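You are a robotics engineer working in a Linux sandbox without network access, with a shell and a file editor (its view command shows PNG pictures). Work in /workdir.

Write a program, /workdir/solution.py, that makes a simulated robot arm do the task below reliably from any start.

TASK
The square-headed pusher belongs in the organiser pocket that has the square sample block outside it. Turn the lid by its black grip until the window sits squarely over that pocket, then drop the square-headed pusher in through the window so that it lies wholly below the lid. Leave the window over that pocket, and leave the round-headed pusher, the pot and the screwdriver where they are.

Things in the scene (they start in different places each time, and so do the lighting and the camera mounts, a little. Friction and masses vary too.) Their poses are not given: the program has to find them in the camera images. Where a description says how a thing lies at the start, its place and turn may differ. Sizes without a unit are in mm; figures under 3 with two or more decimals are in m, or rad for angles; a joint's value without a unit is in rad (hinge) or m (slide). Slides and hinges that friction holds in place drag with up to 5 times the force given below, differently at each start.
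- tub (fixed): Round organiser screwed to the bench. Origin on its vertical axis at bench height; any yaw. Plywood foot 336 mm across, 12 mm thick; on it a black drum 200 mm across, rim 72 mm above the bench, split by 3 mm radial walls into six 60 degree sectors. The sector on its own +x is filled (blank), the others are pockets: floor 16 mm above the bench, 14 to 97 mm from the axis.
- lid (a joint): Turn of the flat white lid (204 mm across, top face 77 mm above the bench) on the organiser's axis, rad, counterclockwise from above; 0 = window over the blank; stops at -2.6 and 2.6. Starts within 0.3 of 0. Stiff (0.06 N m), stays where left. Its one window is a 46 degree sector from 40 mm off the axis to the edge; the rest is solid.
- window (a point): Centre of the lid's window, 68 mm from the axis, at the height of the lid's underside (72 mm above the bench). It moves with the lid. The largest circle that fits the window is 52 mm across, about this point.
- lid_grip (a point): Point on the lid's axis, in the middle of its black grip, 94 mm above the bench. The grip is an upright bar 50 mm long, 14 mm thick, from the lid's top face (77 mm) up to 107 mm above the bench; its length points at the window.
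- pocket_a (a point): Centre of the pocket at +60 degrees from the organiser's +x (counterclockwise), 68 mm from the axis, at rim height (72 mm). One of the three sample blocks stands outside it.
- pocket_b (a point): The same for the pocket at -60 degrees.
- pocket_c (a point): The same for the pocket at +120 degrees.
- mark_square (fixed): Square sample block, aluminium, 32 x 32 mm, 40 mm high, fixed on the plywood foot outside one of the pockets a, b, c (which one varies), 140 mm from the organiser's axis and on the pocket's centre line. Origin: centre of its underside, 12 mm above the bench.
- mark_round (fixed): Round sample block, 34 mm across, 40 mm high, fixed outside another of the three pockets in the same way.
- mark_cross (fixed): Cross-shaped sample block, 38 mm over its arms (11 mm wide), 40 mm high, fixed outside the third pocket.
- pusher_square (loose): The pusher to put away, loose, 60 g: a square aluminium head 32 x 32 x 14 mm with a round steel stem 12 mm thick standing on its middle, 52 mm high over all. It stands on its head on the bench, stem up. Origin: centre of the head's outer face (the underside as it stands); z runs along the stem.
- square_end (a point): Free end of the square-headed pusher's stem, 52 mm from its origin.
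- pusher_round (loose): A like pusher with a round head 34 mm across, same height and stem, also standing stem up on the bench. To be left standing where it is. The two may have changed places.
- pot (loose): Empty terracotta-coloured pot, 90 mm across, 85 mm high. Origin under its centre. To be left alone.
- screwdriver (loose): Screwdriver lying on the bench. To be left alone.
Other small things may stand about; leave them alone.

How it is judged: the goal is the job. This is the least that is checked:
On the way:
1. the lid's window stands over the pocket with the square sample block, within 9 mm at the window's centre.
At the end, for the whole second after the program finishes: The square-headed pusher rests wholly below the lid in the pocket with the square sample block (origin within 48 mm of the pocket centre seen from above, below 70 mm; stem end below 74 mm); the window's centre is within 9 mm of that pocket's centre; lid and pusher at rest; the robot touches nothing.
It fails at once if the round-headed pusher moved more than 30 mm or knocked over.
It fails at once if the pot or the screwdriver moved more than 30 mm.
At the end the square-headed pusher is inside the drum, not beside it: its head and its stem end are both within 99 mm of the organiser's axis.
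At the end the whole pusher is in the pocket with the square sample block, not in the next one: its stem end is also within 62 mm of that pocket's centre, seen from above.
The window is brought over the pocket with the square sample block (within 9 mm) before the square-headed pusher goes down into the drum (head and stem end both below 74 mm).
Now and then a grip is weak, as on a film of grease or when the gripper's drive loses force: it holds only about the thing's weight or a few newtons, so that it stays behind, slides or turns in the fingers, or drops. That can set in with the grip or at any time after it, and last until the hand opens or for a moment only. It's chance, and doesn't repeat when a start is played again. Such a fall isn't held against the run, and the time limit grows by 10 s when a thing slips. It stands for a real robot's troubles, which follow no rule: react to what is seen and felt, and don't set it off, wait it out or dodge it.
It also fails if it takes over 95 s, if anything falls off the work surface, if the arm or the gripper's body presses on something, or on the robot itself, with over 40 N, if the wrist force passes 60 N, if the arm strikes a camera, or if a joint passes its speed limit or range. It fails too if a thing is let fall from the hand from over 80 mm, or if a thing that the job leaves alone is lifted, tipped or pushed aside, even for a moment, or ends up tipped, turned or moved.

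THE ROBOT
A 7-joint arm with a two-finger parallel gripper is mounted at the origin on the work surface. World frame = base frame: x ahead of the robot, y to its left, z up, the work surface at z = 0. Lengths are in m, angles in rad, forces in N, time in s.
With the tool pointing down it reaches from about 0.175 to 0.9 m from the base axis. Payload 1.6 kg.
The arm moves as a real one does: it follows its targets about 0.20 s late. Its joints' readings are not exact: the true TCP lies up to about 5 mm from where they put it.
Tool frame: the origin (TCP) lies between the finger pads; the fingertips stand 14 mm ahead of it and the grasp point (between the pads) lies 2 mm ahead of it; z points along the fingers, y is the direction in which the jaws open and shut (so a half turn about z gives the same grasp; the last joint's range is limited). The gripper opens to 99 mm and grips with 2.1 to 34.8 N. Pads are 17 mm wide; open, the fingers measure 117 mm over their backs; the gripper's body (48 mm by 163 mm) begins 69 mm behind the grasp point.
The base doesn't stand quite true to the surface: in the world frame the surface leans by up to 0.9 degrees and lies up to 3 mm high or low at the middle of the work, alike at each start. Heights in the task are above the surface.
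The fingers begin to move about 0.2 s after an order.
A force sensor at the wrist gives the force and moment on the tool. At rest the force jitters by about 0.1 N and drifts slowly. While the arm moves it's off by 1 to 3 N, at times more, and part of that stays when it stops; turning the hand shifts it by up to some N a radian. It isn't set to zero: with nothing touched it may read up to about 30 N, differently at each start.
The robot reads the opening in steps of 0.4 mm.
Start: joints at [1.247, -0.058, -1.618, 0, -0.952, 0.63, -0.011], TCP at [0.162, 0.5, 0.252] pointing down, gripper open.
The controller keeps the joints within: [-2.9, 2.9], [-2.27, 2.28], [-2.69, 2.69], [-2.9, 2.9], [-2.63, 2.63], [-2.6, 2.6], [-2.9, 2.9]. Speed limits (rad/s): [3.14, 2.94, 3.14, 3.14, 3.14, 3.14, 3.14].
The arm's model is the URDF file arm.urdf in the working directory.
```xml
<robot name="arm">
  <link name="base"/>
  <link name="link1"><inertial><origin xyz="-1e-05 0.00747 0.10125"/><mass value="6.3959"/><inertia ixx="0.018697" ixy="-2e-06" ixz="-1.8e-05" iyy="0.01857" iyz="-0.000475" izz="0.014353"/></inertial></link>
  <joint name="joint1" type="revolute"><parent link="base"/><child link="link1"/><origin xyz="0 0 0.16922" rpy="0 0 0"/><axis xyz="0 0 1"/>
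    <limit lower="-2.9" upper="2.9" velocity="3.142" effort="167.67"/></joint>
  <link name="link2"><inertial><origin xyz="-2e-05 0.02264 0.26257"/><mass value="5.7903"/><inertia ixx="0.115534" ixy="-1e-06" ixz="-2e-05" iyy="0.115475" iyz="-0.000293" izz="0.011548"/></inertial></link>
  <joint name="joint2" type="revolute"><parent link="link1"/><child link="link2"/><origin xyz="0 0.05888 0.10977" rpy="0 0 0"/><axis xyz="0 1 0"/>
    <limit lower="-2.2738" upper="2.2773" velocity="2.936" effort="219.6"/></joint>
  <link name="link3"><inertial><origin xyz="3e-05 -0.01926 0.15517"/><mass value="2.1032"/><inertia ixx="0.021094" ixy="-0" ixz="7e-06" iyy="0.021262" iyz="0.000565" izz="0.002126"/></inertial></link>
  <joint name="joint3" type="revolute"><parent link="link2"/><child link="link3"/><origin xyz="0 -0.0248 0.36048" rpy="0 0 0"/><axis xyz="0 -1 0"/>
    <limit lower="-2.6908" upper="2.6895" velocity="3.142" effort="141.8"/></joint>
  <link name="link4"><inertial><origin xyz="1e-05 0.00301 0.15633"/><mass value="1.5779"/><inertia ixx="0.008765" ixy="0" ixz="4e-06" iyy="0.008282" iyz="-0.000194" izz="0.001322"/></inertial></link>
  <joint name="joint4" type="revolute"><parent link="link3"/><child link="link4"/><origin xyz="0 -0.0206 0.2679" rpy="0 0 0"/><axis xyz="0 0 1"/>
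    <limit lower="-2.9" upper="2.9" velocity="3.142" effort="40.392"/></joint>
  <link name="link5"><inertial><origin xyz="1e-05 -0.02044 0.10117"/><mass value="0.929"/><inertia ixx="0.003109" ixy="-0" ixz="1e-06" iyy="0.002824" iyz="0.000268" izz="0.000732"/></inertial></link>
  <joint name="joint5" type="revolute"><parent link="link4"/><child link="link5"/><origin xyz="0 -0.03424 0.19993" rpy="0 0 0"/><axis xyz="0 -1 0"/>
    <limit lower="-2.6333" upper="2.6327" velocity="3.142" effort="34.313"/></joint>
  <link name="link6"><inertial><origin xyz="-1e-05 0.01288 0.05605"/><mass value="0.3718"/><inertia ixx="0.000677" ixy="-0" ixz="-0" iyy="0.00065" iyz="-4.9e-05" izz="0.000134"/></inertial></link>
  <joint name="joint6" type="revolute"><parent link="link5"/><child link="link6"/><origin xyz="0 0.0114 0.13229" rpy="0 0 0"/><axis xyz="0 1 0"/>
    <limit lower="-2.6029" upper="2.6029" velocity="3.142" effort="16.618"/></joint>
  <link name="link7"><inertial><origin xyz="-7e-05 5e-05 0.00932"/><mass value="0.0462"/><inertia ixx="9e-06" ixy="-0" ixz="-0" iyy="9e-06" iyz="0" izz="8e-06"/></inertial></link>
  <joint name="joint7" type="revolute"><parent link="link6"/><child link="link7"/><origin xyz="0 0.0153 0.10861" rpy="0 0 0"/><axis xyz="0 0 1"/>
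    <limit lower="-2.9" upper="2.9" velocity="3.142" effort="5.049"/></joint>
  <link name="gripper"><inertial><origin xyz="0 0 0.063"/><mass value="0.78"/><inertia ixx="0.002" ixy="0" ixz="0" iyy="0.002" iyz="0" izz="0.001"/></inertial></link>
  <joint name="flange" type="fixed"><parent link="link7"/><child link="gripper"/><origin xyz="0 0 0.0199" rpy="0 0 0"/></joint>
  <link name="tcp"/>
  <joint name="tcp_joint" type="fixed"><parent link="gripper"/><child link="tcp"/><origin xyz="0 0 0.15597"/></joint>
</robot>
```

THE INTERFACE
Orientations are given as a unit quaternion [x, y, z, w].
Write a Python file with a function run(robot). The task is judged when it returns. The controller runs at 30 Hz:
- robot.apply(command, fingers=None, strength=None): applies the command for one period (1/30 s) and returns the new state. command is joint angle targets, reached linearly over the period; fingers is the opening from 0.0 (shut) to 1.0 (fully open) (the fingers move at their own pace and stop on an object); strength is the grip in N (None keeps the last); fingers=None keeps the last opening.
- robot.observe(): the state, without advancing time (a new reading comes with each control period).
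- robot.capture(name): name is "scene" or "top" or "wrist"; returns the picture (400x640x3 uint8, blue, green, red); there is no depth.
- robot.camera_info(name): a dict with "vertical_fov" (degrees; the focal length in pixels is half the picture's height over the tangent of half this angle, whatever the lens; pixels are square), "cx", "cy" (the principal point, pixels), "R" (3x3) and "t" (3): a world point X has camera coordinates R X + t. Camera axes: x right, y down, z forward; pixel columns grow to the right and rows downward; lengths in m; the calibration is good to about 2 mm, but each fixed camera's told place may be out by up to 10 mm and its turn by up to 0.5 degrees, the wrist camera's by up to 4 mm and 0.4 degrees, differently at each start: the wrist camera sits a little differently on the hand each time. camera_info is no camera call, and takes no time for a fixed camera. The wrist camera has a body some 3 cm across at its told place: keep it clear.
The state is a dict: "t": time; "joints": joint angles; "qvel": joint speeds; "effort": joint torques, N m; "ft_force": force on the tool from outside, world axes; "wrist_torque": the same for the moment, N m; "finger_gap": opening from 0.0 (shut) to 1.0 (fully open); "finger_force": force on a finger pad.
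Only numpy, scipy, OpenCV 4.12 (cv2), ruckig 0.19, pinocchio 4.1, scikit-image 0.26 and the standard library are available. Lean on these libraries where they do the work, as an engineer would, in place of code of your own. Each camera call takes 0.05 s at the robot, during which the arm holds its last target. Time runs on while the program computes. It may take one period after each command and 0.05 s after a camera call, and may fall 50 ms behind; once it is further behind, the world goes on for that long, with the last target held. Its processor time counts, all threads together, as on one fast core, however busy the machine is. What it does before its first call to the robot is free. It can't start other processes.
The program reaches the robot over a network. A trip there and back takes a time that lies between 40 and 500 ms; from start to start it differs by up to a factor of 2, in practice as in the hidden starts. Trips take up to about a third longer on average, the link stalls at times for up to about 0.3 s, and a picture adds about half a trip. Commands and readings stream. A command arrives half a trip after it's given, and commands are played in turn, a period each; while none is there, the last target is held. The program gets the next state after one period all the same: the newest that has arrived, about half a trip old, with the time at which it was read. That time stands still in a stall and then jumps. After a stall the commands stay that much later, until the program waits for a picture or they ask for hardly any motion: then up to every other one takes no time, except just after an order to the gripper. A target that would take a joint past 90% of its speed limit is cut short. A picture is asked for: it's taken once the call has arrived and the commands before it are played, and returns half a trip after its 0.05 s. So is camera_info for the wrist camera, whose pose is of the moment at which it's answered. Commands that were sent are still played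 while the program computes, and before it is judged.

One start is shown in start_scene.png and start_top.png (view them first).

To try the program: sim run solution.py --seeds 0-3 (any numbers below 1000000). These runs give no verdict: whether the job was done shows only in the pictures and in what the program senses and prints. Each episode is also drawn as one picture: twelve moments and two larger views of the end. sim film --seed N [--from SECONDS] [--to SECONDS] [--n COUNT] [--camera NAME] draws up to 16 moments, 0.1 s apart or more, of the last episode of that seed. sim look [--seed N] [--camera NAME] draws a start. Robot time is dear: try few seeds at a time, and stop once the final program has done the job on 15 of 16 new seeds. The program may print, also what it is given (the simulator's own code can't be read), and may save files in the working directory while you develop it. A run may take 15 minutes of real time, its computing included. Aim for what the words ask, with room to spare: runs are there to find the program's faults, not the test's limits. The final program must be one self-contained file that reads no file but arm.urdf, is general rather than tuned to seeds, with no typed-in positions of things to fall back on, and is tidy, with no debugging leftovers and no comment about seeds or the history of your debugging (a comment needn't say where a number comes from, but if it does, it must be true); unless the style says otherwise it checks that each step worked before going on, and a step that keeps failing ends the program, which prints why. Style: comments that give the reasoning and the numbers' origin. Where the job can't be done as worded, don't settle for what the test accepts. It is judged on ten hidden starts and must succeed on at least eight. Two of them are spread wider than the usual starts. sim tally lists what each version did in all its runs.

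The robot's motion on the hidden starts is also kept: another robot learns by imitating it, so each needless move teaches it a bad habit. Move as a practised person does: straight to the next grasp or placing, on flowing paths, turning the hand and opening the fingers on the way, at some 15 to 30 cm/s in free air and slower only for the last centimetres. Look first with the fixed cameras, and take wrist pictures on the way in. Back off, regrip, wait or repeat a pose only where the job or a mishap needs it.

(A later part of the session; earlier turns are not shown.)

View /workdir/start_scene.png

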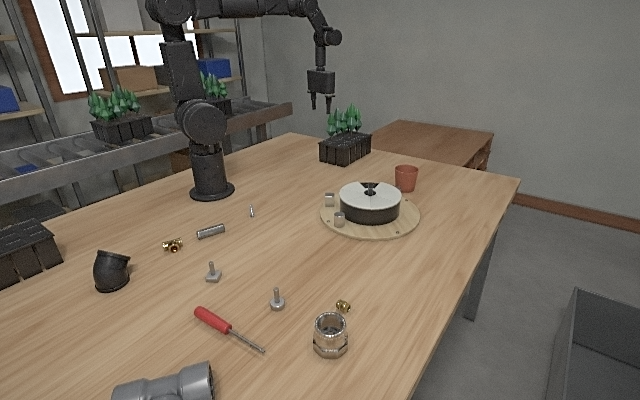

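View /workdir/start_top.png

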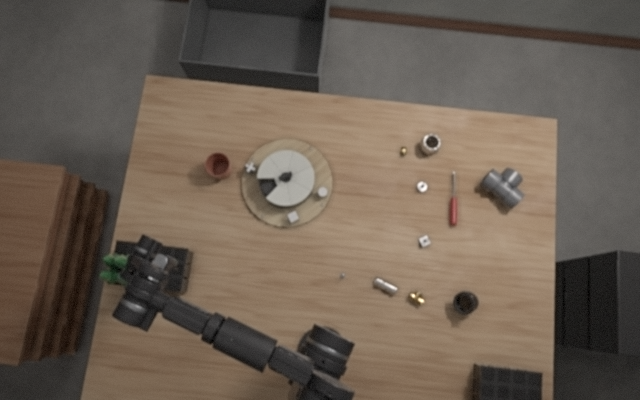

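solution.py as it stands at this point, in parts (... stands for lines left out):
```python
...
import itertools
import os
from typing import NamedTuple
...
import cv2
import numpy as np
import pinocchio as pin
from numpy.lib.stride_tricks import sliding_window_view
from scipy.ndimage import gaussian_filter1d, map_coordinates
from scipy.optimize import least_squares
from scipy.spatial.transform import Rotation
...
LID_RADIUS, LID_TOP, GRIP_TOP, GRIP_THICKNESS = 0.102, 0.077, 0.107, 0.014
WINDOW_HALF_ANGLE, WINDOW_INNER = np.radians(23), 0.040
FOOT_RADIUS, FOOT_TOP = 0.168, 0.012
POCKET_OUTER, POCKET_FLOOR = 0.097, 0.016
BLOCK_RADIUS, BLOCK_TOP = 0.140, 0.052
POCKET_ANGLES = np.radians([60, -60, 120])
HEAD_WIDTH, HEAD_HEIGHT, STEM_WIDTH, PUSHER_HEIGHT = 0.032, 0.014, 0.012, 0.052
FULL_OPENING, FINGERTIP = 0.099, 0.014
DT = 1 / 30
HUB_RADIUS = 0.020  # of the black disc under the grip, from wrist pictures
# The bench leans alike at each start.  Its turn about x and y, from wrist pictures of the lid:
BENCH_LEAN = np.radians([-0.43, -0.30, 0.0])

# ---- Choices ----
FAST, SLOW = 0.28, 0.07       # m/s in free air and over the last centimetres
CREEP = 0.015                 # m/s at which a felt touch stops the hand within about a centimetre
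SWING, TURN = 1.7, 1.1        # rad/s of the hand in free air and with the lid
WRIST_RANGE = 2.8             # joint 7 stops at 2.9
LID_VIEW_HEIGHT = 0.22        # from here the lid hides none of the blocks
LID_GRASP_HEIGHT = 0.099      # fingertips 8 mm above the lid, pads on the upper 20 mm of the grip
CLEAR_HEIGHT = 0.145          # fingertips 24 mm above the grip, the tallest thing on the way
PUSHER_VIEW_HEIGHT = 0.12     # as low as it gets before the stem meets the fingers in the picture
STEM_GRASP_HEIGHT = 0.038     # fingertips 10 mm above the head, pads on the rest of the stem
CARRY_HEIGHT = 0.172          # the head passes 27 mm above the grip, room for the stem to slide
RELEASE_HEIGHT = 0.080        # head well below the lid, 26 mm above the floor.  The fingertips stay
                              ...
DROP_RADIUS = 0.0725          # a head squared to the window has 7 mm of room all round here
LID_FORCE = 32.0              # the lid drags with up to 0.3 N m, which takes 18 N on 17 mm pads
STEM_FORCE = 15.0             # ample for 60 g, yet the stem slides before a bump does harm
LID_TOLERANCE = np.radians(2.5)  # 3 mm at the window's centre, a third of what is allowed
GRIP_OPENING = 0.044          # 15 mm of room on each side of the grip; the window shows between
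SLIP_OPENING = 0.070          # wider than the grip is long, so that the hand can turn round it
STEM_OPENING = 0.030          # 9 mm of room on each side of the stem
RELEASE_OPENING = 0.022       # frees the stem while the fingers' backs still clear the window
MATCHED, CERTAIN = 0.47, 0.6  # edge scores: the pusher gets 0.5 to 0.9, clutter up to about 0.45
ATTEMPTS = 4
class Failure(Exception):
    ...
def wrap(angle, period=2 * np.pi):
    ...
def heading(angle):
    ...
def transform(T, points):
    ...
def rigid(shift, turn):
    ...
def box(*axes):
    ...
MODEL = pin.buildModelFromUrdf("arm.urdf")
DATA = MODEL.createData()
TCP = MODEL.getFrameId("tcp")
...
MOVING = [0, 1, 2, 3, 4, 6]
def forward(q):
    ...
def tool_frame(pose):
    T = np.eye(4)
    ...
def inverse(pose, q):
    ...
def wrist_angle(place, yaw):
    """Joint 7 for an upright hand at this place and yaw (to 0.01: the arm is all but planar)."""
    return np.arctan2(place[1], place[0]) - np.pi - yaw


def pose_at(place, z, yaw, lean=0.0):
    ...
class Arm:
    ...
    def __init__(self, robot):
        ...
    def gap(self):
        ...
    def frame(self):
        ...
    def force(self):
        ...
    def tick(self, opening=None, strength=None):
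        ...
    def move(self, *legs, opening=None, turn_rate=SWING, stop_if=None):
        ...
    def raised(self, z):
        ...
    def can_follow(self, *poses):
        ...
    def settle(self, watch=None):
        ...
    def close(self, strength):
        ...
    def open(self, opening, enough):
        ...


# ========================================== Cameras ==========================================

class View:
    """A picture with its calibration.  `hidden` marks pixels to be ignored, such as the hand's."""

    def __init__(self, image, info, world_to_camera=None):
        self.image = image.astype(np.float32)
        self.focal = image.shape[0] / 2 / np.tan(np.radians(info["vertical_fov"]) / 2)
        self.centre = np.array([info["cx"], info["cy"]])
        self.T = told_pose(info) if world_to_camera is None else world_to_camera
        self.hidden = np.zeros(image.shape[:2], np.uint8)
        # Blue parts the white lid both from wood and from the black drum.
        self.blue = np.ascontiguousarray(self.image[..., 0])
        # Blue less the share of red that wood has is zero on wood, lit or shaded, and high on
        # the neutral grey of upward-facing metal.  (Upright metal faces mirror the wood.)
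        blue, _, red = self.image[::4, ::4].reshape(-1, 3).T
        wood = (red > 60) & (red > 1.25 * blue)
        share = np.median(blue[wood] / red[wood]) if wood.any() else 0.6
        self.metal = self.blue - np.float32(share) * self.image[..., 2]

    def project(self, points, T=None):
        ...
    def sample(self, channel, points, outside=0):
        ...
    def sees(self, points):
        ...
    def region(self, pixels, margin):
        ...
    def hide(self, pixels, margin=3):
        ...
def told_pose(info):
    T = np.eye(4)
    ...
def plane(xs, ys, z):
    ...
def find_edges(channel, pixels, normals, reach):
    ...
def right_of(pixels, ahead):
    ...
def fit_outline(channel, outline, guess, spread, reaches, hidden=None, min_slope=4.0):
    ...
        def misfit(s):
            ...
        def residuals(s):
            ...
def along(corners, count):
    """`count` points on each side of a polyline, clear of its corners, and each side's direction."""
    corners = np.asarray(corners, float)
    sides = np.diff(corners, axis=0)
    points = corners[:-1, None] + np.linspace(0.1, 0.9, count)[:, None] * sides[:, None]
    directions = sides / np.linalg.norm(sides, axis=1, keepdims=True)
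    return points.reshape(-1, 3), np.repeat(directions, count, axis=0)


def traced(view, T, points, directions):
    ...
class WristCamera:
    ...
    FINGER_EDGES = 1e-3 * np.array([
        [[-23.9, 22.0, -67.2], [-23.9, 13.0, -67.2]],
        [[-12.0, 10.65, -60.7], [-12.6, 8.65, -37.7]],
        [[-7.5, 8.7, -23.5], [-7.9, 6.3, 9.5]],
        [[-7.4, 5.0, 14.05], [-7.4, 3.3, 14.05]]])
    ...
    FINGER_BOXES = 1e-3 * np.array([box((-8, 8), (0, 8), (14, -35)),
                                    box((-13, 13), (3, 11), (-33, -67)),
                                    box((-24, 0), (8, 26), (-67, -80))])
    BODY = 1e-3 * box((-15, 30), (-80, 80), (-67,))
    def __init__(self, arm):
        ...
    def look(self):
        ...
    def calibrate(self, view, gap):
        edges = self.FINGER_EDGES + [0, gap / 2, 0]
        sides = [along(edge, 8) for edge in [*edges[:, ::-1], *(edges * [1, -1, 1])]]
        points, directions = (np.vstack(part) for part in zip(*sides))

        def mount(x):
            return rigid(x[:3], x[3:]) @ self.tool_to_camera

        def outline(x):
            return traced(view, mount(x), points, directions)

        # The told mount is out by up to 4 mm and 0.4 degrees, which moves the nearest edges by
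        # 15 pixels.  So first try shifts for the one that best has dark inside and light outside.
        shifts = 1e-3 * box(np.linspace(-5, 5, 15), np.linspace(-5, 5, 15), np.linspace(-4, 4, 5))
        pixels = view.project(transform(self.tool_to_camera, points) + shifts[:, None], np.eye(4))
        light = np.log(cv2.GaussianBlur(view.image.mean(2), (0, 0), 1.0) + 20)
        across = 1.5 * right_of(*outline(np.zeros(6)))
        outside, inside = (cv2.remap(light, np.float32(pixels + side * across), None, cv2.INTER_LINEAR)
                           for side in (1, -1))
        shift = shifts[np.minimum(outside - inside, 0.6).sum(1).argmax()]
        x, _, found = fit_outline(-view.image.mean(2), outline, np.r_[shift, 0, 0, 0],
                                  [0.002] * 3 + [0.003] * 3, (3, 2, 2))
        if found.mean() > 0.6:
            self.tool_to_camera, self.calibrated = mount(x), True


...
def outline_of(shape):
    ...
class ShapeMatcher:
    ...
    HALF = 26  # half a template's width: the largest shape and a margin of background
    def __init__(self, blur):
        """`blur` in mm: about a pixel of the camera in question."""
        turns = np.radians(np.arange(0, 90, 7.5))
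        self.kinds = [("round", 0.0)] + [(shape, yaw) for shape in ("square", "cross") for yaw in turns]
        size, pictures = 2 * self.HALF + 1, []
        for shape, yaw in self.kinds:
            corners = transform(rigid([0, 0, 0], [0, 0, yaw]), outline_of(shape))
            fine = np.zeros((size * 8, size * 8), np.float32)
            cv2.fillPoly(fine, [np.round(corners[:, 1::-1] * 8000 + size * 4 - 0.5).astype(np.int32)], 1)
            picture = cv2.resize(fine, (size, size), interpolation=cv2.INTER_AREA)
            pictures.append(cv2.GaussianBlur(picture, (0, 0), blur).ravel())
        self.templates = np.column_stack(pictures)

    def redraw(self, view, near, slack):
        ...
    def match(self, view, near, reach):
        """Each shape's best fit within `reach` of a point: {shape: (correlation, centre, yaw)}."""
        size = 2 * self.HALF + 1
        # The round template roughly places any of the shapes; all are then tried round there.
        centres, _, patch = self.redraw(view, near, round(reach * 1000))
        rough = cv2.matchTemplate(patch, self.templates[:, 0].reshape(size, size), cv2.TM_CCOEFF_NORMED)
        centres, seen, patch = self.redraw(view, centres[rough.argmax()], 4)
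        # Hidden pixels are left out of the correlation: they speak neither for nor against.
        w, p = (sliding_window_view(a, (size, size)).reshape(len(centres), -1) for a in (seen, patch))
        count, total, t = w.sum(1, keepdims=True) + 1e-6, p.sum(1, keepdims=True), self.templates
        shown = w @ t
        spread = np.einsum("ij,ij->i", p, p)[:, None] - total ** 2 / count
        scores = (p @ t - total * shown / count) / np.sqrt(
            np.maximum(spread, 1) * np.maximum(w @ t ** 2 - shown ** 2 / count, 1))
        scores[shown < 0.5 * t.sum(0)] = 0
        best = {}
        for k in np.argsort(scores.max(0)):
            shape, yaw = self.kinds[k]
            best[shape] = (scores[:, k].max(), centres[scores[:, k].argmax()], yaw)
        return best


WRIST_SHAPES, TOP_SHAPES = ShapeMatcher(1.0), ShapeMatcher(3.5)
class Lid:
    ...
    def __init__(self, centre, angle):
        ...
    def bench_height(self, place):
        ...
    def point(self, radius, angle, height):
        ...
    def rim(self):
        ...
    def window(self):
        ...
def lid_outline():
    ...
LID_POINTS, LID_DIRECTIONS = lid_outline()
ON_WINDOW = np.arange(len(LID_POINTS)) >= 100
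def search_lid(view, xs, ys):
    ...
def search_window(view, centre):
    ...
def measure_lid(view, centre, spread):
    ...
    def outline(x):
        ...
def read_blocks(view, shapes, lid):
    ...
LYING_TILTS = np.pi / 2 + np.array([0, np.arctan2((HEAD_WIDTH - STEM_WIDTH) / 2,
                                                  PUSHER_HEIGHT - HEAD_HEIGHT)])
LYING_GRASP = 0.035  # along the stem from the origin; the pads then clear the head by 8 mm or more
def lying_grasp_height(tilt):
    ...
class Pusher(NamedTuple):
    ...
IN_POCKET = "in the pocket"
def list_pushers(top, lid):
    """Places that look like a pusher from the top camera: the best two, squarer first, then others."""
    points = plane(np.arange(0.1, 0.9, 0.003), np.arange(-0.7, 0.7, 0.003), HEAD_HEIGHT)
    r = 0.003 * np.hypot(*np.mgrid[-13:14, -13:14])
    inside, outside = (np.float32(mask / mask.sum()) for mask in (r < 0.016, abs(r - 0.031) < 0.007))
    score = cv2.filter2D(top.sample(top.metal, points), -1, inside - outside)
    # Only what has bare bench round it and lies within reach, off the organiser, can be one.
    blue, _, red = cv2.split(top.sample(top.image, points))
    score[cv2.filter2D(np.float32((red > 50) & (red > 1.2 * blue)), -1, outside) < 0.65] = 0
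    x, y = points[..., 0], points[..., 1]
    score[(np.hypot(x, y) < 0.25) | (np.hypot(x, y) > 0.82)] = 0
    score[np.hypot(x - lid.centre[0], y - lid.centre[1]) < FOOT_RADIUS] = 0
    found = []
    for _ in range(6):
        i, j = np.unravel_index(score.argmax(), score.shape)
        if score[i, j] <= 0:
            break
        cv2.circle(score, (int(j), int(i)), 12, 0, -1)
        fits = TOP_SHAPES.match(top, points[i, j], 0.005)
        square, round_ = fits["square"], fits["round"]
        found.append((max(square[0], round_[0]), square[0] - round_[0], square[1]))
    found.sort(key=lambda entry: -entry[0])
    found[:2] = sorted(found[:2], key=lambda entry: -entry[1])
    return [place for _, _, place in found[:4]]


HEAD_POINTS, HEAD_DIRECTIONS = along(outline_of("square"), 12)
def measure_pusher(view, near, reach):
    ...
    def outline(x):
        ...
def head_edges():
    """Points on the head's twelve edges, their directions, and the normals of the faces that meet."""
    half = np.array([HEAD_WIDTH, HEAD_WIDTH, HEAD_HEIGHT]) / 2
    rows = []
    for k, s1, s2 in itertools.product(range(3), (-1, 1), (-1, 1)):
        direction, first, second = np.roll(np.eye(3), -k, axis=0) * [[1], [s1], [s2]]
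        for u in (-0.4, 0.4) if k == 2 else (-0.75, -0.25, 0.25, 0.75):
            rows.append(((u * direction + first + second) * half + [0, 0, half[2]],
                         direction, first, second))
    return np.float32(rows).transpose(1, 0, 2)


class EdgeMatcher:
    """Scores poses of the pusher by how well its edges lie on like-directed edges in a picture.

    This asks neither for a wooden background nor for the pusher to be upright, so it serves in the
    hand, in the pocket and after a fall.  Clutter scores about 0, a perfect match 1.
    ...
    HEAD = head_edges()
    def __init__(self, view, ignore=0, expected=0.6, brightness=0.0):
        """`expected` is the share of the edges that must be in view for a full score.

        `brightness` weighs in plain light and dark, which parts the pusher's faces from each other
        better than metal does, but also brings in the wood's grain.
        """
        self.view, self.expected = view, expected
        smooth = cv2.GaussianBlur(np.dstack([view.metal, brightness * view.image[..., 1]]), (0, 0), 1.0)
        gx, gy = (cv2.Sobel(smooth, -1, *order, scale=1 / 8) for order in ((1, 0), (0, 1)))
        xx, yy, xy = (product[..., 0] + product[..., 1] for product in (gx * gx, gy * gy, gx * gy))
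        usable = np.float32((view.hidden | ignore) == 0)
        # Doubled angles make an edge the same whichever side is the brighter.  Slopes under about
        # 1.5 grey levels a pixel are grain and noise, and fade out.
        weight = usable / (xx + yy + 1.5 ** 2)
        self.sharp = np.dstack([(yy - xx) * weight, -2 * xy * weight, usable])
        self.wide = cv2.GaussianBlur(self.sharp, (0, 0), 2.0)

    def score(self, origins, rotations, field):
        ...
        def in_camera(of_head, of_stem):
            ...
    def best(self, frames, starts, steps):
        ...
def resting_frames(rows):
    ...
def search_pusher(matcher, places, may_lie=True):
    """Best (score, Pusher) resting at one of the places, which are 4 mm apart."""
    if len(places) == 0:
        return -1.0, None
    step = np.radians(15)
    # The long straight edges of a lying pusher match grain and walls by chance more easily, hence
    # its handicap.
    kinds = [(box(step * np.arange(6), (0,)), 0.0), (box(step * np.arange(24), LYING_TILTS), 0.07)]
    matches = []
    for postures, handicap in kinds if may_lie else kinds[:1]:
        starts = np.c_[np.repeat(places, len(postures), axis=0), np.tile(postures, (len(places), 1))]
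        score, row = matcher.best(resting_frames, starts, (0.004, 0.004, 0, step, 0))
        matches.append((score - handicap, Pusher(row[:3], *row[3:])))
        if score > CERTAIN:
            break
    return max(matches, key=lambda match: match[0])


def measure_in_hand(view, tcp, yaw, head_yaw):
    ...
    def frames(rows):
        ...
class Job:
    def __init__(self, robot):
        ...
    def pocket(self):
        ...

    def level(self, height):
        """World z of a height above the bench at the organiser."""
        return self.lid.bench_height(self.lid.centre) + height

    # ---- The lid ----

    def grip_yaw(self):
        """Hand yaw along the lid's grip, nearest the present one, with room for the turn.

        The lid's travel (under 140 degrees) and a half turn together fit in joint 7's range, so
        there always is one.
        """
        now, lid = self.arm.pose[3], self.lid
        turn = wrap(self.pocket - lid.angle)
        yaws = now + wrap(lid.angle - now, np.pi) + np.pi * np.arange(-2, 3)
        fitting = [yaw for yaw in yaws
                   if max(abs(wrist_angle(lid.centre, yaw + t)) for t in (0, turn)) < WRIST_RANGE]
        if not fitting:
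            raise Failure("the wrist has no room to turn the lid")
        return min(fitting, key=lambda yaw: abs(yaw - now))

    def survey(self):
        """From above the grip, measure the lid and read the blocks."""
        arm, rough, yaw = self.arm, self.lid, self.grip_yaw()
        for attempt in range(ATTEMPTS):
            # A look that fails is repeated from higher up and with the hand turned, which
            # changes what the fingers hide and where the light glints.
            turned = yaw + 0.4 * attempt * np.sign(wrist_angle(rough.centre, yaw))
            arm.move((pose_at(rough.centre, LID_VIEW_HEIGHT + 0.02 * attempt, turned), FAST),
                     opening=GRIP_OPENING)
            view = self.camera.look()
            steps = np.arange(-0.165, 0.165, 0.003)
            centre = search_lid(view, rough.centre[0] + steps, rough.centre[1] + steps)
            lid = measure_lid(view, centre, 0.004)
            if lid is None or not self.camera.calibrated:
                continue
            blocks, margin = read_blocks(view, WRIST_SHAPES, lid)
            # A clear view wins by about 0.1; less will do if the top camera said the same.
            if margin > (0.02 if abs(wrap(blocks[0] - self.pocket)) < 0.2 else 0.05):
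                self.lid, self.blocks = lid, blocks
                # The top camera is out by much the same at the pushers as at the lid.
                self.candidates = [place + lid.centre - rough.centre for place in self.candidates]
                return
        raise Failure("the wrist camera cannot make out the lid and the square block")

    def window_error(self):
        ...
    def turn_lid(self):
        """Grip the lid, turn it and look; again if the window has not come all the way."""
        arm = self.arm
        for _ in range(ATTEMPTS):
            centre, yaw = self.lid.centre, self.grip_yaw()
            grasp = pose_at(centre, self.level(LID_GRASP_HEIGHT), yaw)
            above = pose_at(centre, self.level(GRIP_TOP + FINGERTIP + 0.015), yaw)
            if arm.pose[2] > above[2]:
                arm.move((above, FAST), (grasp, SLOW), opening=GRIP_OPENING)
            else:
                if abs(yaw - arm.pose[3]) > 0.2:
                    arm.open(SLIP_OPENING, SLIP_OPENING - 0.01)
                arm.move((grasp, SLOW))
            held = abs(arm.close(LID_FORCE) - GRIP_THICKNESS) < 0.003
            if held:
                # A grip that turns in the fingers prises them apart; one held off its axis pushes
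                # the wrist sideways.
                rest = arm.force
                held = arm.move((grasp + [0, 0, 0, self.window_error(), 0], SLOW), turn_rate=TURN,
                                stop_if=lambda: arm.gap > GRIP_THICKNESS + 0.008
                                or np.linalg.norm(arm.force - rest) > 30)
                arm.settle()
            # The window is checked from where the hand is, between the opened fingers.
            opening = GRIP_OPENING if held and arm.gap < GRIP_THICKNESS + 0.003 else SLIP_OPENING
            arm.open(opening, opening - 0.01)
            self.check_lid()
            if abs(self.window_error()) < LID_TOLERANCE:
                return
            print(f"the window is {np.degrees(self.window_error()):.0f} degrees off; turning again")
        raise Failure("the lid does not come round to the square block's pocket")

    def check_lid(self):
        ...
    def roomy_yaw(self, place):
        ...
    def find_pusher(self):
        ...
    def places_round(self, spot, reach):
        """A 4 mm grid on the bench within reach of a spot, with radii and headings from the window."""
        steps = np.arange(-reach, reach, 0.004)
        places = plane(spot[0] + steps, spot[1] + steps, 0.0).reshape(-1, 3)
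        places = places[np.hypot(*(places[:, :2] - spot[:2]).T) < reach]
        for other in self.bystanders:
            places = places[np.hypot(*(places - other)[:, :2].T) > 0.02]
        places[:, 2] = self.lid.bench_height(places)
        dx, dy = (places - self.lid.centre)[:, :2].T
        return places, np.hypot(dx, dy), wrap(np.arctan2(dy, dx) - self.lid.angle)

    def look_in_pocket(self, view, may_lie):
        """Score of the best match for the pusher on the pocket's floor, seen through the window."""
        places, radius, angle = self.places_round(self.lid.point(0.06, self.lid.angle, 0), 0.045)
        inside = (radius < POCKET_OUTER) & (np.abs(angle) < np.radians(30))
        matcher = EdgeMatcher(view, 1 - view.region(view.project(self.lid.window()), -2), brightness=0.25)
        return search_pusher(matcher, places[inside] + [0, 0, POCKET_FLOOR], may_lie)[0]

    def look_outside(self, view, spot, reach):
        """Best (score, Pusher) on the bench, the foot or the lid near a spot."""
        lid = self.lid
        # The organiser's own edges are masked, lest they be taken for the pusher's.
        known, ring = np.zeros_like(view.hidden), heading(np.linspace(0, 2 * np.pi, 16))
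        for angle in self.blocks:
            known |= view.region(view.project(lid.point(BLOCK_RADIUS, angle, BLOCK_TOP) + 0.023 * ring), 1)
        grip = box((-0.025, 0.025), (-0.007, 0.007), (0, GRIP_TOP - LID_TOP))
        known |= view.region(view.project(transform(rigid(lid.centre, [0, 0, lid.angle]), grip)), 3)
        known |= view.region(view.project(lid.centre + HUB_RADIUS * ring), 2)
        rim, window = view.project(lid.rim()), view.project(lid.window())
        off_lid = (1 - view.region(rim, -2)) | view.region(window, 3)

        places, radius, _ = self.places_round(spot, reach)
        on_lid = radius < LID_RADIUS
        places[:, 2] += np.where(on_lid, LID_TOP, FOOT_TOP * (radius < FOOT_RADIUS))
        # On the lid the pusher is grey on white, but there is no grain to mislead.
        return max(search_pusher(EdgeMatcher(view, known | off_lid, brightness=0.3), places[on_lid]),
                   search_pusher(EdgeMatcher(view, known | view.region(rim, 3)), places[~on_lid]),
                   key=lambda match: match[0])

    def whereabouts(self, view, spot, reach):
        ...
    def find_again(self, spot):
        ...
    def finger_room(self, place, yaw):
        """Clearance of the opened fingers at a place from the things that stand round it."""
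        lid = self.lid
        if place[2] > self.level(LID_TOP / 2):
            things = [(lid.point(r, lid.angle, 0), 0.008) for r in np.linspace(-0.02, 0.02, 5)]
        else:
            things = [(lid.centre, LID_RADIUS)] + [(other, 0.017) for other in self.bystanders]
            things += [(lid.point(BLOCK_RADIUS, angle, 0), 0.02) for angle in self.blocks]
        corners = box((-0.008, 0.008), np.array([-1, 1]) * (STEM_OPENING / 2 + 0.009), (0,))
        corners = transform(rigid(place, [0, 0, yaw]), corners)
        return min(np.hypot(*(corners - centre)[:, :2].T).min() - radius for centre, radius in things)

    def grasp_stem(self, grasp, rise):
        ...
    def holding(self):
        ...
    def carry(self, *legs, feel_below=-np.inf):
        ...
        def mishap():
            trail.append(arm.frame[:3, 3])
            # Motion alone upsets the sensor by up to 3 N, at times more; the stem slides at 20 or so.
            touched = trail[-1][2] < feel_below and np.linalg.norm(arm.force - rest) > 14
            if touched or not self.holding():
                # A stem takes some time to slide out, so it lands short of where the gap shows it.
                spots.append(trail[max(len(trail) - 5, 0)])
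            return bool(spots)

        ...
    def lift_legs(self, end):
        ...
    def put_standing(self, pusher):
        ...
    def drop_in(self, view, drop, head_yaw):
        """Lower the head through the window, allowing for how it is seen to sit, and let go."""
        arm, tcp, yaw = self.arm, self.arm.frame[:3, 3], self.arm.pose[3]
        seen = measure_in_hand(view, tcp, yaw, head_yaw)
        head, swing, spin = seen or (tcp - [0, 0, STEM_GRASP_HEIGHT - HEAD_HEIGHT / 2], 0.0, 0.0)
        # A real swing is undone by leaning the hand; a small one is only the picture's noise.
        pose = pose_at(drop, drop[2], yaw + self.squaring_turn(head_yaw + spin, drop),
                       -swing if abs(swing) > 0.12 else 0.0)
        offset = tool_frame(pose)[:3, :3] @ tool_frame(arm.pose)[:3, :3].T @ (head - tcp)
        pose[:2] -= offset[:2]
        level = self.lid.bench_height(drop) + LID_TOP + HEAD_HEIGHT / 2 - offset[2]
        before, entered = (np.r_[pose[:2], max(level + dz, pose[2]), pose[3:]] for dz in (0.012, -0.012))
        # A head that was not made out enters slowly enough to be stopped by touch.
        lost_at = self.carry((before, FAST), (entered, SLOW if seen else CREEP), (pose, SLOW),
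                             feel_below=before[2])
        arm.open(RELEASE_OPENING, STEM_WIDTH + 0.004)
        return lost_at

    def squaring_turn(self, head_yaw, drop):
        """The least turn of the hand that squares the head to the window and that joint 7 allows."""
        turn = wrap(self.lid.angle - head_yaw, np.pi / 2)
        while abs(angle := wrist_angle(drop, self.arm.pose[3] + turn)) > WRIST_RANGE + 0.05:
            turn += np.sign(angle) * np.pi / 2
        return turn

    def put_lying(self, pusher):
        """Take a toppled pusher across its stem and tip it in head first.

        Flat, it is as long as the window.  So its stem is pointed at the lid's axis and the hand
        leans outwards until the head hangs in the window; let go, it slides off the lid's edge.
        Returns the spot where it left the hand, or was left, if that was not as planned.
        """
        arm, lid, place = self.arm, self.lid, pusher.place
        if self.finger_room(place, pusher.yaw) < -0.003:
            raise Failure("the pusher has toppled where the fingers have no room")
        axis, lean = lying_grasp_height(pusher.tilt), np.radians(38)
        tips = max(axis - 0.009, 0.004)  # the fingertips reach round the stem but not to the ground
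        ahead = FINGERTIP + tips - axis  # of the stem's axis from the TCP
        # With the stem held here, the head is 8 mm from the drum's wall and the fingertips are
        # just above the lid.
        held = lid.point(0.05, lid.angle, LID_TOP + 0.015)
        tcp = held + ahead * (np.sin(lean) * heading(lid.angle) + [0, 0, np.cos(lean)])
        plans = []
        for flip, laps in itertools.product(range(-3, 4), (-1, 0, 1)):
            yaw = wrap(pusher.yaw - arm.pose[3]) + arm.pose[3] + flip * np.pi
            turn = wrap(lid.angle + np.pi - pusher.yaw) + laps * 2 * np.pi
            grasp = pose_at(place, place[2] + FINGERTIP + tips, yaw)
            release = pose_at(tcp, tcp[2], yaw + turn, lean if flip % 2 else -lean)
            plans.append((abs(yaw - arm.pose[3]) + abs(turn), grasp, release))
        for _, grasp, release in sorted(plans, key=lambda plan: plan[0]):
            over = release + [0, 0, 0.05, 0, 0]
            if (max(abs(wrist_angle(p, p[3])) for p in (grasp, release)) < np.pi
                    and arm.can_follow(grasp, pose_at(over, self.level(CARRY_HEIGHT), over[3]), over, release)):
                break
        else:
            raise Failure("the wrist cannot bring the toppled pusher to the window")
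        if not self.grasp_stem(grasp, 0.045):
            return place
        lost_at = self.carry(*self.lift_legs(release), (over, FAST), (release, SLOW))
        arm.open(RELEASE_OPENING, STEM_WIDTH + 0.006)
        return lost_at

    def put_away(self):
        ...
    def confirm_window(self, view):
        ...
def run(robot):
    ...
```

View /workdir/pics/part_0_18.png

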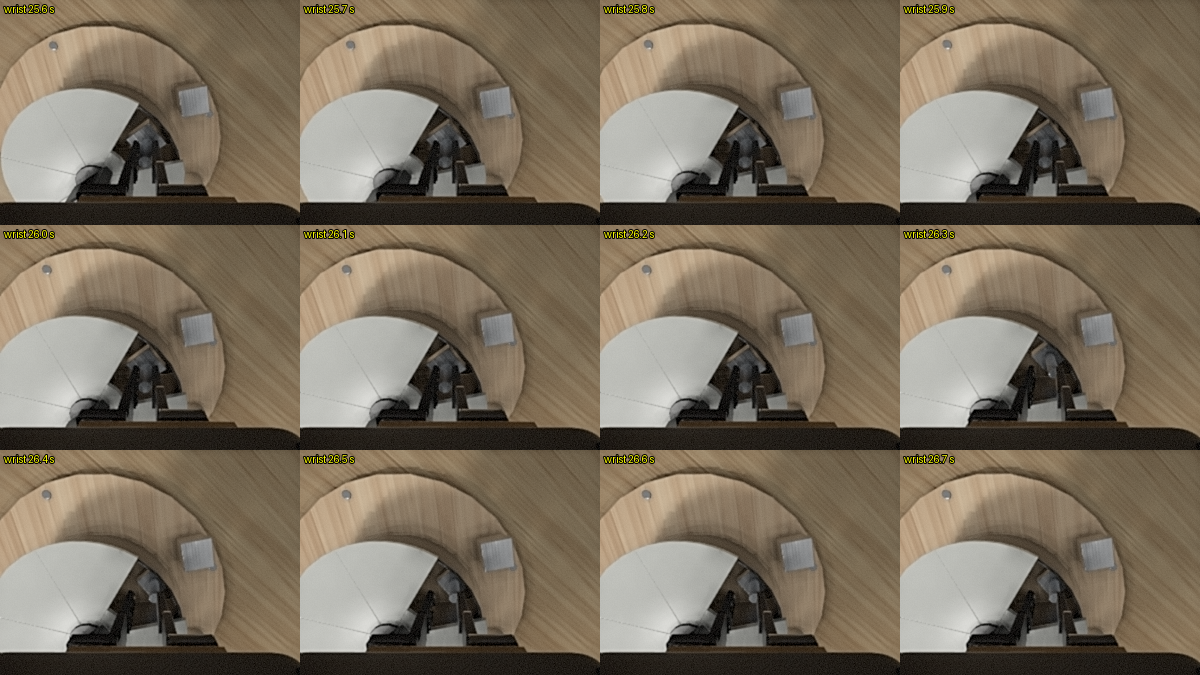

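```bash
cd /workdir; python3 - <<'E'
s=open('solution.py').read()
def rep(a,b):
    global s
    assert s.count(a)>=1,a
    s=s.replace(a,b)
def between(a,b,new):
    global s
    i=s.index(a); j=s.index(b,i); s=s[:i]+new+s[j:]
between("    def grip_yaw(self):","    def survey",'''    def grip_yaw(self, limit):
        """Hand yaw along the lid's grip, nearest the present one, that keeps joint 7 within the
        limit through the turn.

        The lid's travel (under 140 degrees) and a half turn together fit in joint 7's range, so
        there always is one.
        """
        now, lid = self.arm.pose[3], self.lid

        def cost(yaw):
            worst = max(abs(wrist_angle(lid.centre, yaw + t)) for t in (0, self.window_error()))
            return max(worst - limit, 0), abs(yaw - now)

        return min(now + wrap(lid.angle - now, np.pi) + np.pi * np.arange(-2, 3), key=cost)

''')
rep("self.lid, self.grip_yaw()","self.lid, self.grip_yaw(WRIST_RANGE)")
rep("            centre, yaw = self.lid.centre, self.grip_yaw()","            # A little more range than was planned with, so that the finer measurement does not\n            # cost a half turn of the hand.\n            centre, yaw = self.lid.centre, self.grip_yaw(WRIST_RANGE + 0.05)")
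rep(", world_to_camera=None):","):"); rep("told_pose(info) if world_to_camera is None else world_to_camera","told_pose(info)  # world to camera")
rep("(to 0.01: the arm is all but planar)","(nearly: the arm is all but planar)")
rep("HUB_RADIUS = 0.020  # of the black disc under the grip, from wrist pictures\n","\n# ---- Measured ----\nHUB_RADIUS = 0.018  # of the black disc under the grip, from wrist pictures\n")
rep("HUB_RADIUS * ring), 2)","HUB_RADIUS * ring), 4)")
rep("up to 3 N, at times more; the stem slides at 20 or so.","up to 3 N, at times more; 14 N is well clear.")
rep("the head is 8 mm from the drum's wall and the fingertips are\n        # just","the head is some 8 mm from the drum's wall and the fingertips\n        # are just")
rep("Clutter scores about 0, a perfect match 1.","Plain ground scores about 0, a perfect match 1.")
rep('''on each side of a polyline, clear of its corners, and each side's direction.''','''on each side of a polyline, clear of its corners, and their directions.''')
rep('''        outside, inside = (cv2.remap(light, np.float32(pixels + side * across), None, cv2.INTER_LINEAR)
                           for side in (1, -1))''','''        outside, inside = (cv2.remap(light, np.float32(probes), None, cv2.INTER_LINEAR)
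                           for probes in (pixels + across, pixels - across))''')
rep('''[("round", 0.0)] + [(shape, yaw) for shape in ("square", "cross") for yaw in turns]''','''[("round", 0.0), *itertools.product(("square", "cross"), turns)]''')
rep('''            cv2.fillPoly(fine, [np.round(corners[:, 1::-1] * 8000 + size * 4 - 0.5).astype(np.int32)], 1)''','''            pixels = np.round(corners[:, 1::-1] * 8000 + size * 4 - 0.5)
            cv2.fillPoly(fine, [pixels.astype(np.int32)], 1)''')
rep('''        rough = cv2.matchTemplate(patch, self.templates[:, 0].reshape(size, size), cv2.TM_CCOEFF_NORMED)''','''        disc = self.templates[:, 0].reshape(size, size)
        rough = cv2.matchTemplate(patch, disc, cv2.TM_CCOEFF_NORMED)''')
rep('''.reshape(len(centres), -1) for a in (seen, patch))''','''.reshape(len(centres), -1)
                for a in (seen, patch))''')
rep("Places that look like a pusher from the top camera: the best two, squarer first, then others.","Places that look like a pusher from above: the best two, squarer first, then others.")
rep("(np.float32(mask / mask.sum()) for mask in (r < 0.016, abs(r - 0.031) < 0.007))","(np.float32(m / m.sum()) for m in (r < 0.016, abs(r - 0.031) < 0.007))")
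rep("their directions, and the normals of the faces that meet.","their directions, and their two faces' normals.")
rep('''        smooth = cv2.GaussianBlur(np.dstack([view.metal, brightness * view.image[..., 1]]), (0, 0), 1.0)''','''        channels = np.dstack([view.metal, brightness * view.image[..., 1]])
        smooth = cv2.GaussianBlur(channels, (0, 0), 1.0)''')
rep('''np.c_[np.repeat(places, len(postures), axis=0), np.tile(postures, (len(places), 1))]''','''np.c_[np.repeat(places, len(postures), 0), np.tile(postures, (len(places), 1))]''')
rep("A 4 mm grid on the bench within reach of a spot, with radii and headings from the window.","A 4 mm grid on the bench round a spot, with radii and headings from the window.")
rep('''        matcher = EdgeMatcher(view, 1 - view.region(view.project(self.lid.window()), -2), brightness=0.25)''','''        window = view.region(view.project(self.lid.window()), -2)
        matcher = EdgeMatcher(view, 1 - window, brightness=0.25)''')
rep('''            known |= view.region(view.project(lid.point(BLOCK_RADIUS, angle, BLOCK_TOP) + 0.023 * ring), 1)''','''            block = lid.point(BLOCK_RADIUS, angle, BLOCK_TOP) + 0.023 * ring
            known |= view.region(view.project(block), 1)''')
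rep('''        known |= view.region(view.project(transform(rigid(lid.centre, [0, 0, lid.angle]), grip)), 3)''','''        grip = transform(rigid(lid.centre, [0, 0, lid.angle]), grip)
        known |= view.region(view.project(grip), 3)''')
rep('''        return max(search_pusher(EdgeMatcher(view, known | off_lid, brightness=0.3), places[on_lid]),
                   search_pusher(EdgeMatcher(view, known | view.region(rim, 3)), places[~on_lid]),
''','''        above = EdgeMatcher(view, known | off_lid, brightness=0.3)
        beside = EdgeMatcher(view, known | view.region(rim, 3))
        return max(search_pusher(above, places[on_lid]), search_pusher(beside, places[~on_lid]),
''')
rep("min(np.hypot(*(corners - centre)[:, :2].T).min() - radius for centre, radius in things)","min(np.hypot(*(corners - at)[:, :2].T).min() - radius for at, radius in things)")
rep('''pose[3:]] for dz in (0.012, -0.012))''','''pose[3:]]
                           for dz in (0.012, -0.012))''')
rep("The least turn of the hand that squares the head to the window and that joint 7 allows.","The least turn of the hand that squares the head to the window, as joint 7 allows.")
rep('''            if (max(abs(wrist_angle(p, p[3])) for p in (grasp, release)) < np.pi
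                    and arm.can_follow(grasp, pose_at(over, self.level(CARRY_HEIGHT), over[3]), over, release)):''','''            upright = pose_at(over, self.level(CARRY_HEIGHT), over[3])
            if (max(abs(wrist_angle(p, p[3])) for p in (grasp, release)) < np.pi
                    and arm.can_follow(grasp, upright, over, release)):''')
open('solution.py','w').write(s)
E
awk 'length>100 {print NR": "$0}' solution.py; grep -n -i 'DBG\|seed' solution.py; sim run solution.py --seeds 100-107
```

```text
seed 100: ran (18.94 s, 0.21 s of it while the program computed)
  peaks (forces smoothed over 0.04 s; joint_speed as a share of its limit): {'wrist_N': 9.04, 'joint_speed': 0.35}
  printed:
    done: the pusher is in the square block's pocket, with the window over it
seed 101: ran (20.86 s, 0.33 s of it while the program computed)
  peaks (forces smoothed over 0.04 s; joint_speed as a share of its limit): {'wrist_N': 16.79, 'joint_speed': 0.35}
  printed:
    done: the pusher is in the square block's pocket, with the window over it
seed 102: ran (19.77 s, 0.28 s of it while the program computed)
  peaks (forces smoothed over 0.04 s; joint_speed as a share of its limit): {'wrist_N': 12.38, 'joint_speed': 0.38}
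  printed:
    done: the pusher is in the square block's pocket, with the window over it
seed 103: ran (24.62 s, 0.82 s of it while the program computed)
  peaks (forces smoothed over 0.04 s; joint_speed as a share of its limit): {'wrist_N': 6.25, 'joint_speed': 0.34}
  printed:
    the pusher did not come along or slipped out; looking for it
    done: the pusher is in the square block's pocket, with the window over it
seed 104: ran (22.2 s, 0.38 s of it while the program computed)
  peaks (forces smoothed over 0.04 s; joint_speed as a share of its limit): {'wrist_N': 7.07, 'joint_speed': 0.34}
  printed:
    done: the pusher is in the square block's pocket, with the window over it
seed 105: ran (21.43 s, 0.47 s of it while the program computed)
  peaks (forces smoothed over 0.04 s; joint_speed as a share of its limit): {'wrist_N': 15.82, 'joint_speed': 0.35}
  printed:
    done: the pusher is in the square block's pocket, with the window over it
seed 106: ran (20.42 s, 0.35 s of it while the program computed)
  peaks (forces smoothed over 0.04 s; joint_speed as a share of its limit): {'wrist_N': 7.01, 'joint_speed': 0.41}
  printed:
    done: the pusher is in the square block's pocket, with the window over it
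seed 107: ran (19.92 s, 0.28 s of it while the program computed)
  peaks (forces smoothed over 0.04 s; joint_speed as a share of its limit): {'wrist_N': 9.24, 'joint_speed': 0.35}
  printed:
    done: the pusher is in the square block's pocket, with the window over it
seed 100 drawn, picture: /workdir/pics/film_51_100.png
seed 101 drawn, picture: /workdir/pics/film_51_101.png
seed 102 drawn, picture: /workdir/pics/film_51_102.png
seed 103 drawn, picture: /workdir/pics/film_51_103.png
seed 104 drawn, picture: /workdir/pics/film_51_104.png
seed 105 drawn, picture: /workdir/pics/film_51_105.png
seed 106 drawn, picture: /workdir/pics/film_51_106.png
seed 107 drawn, picture: /workdir/pics/film_51_107.png
8 run
```

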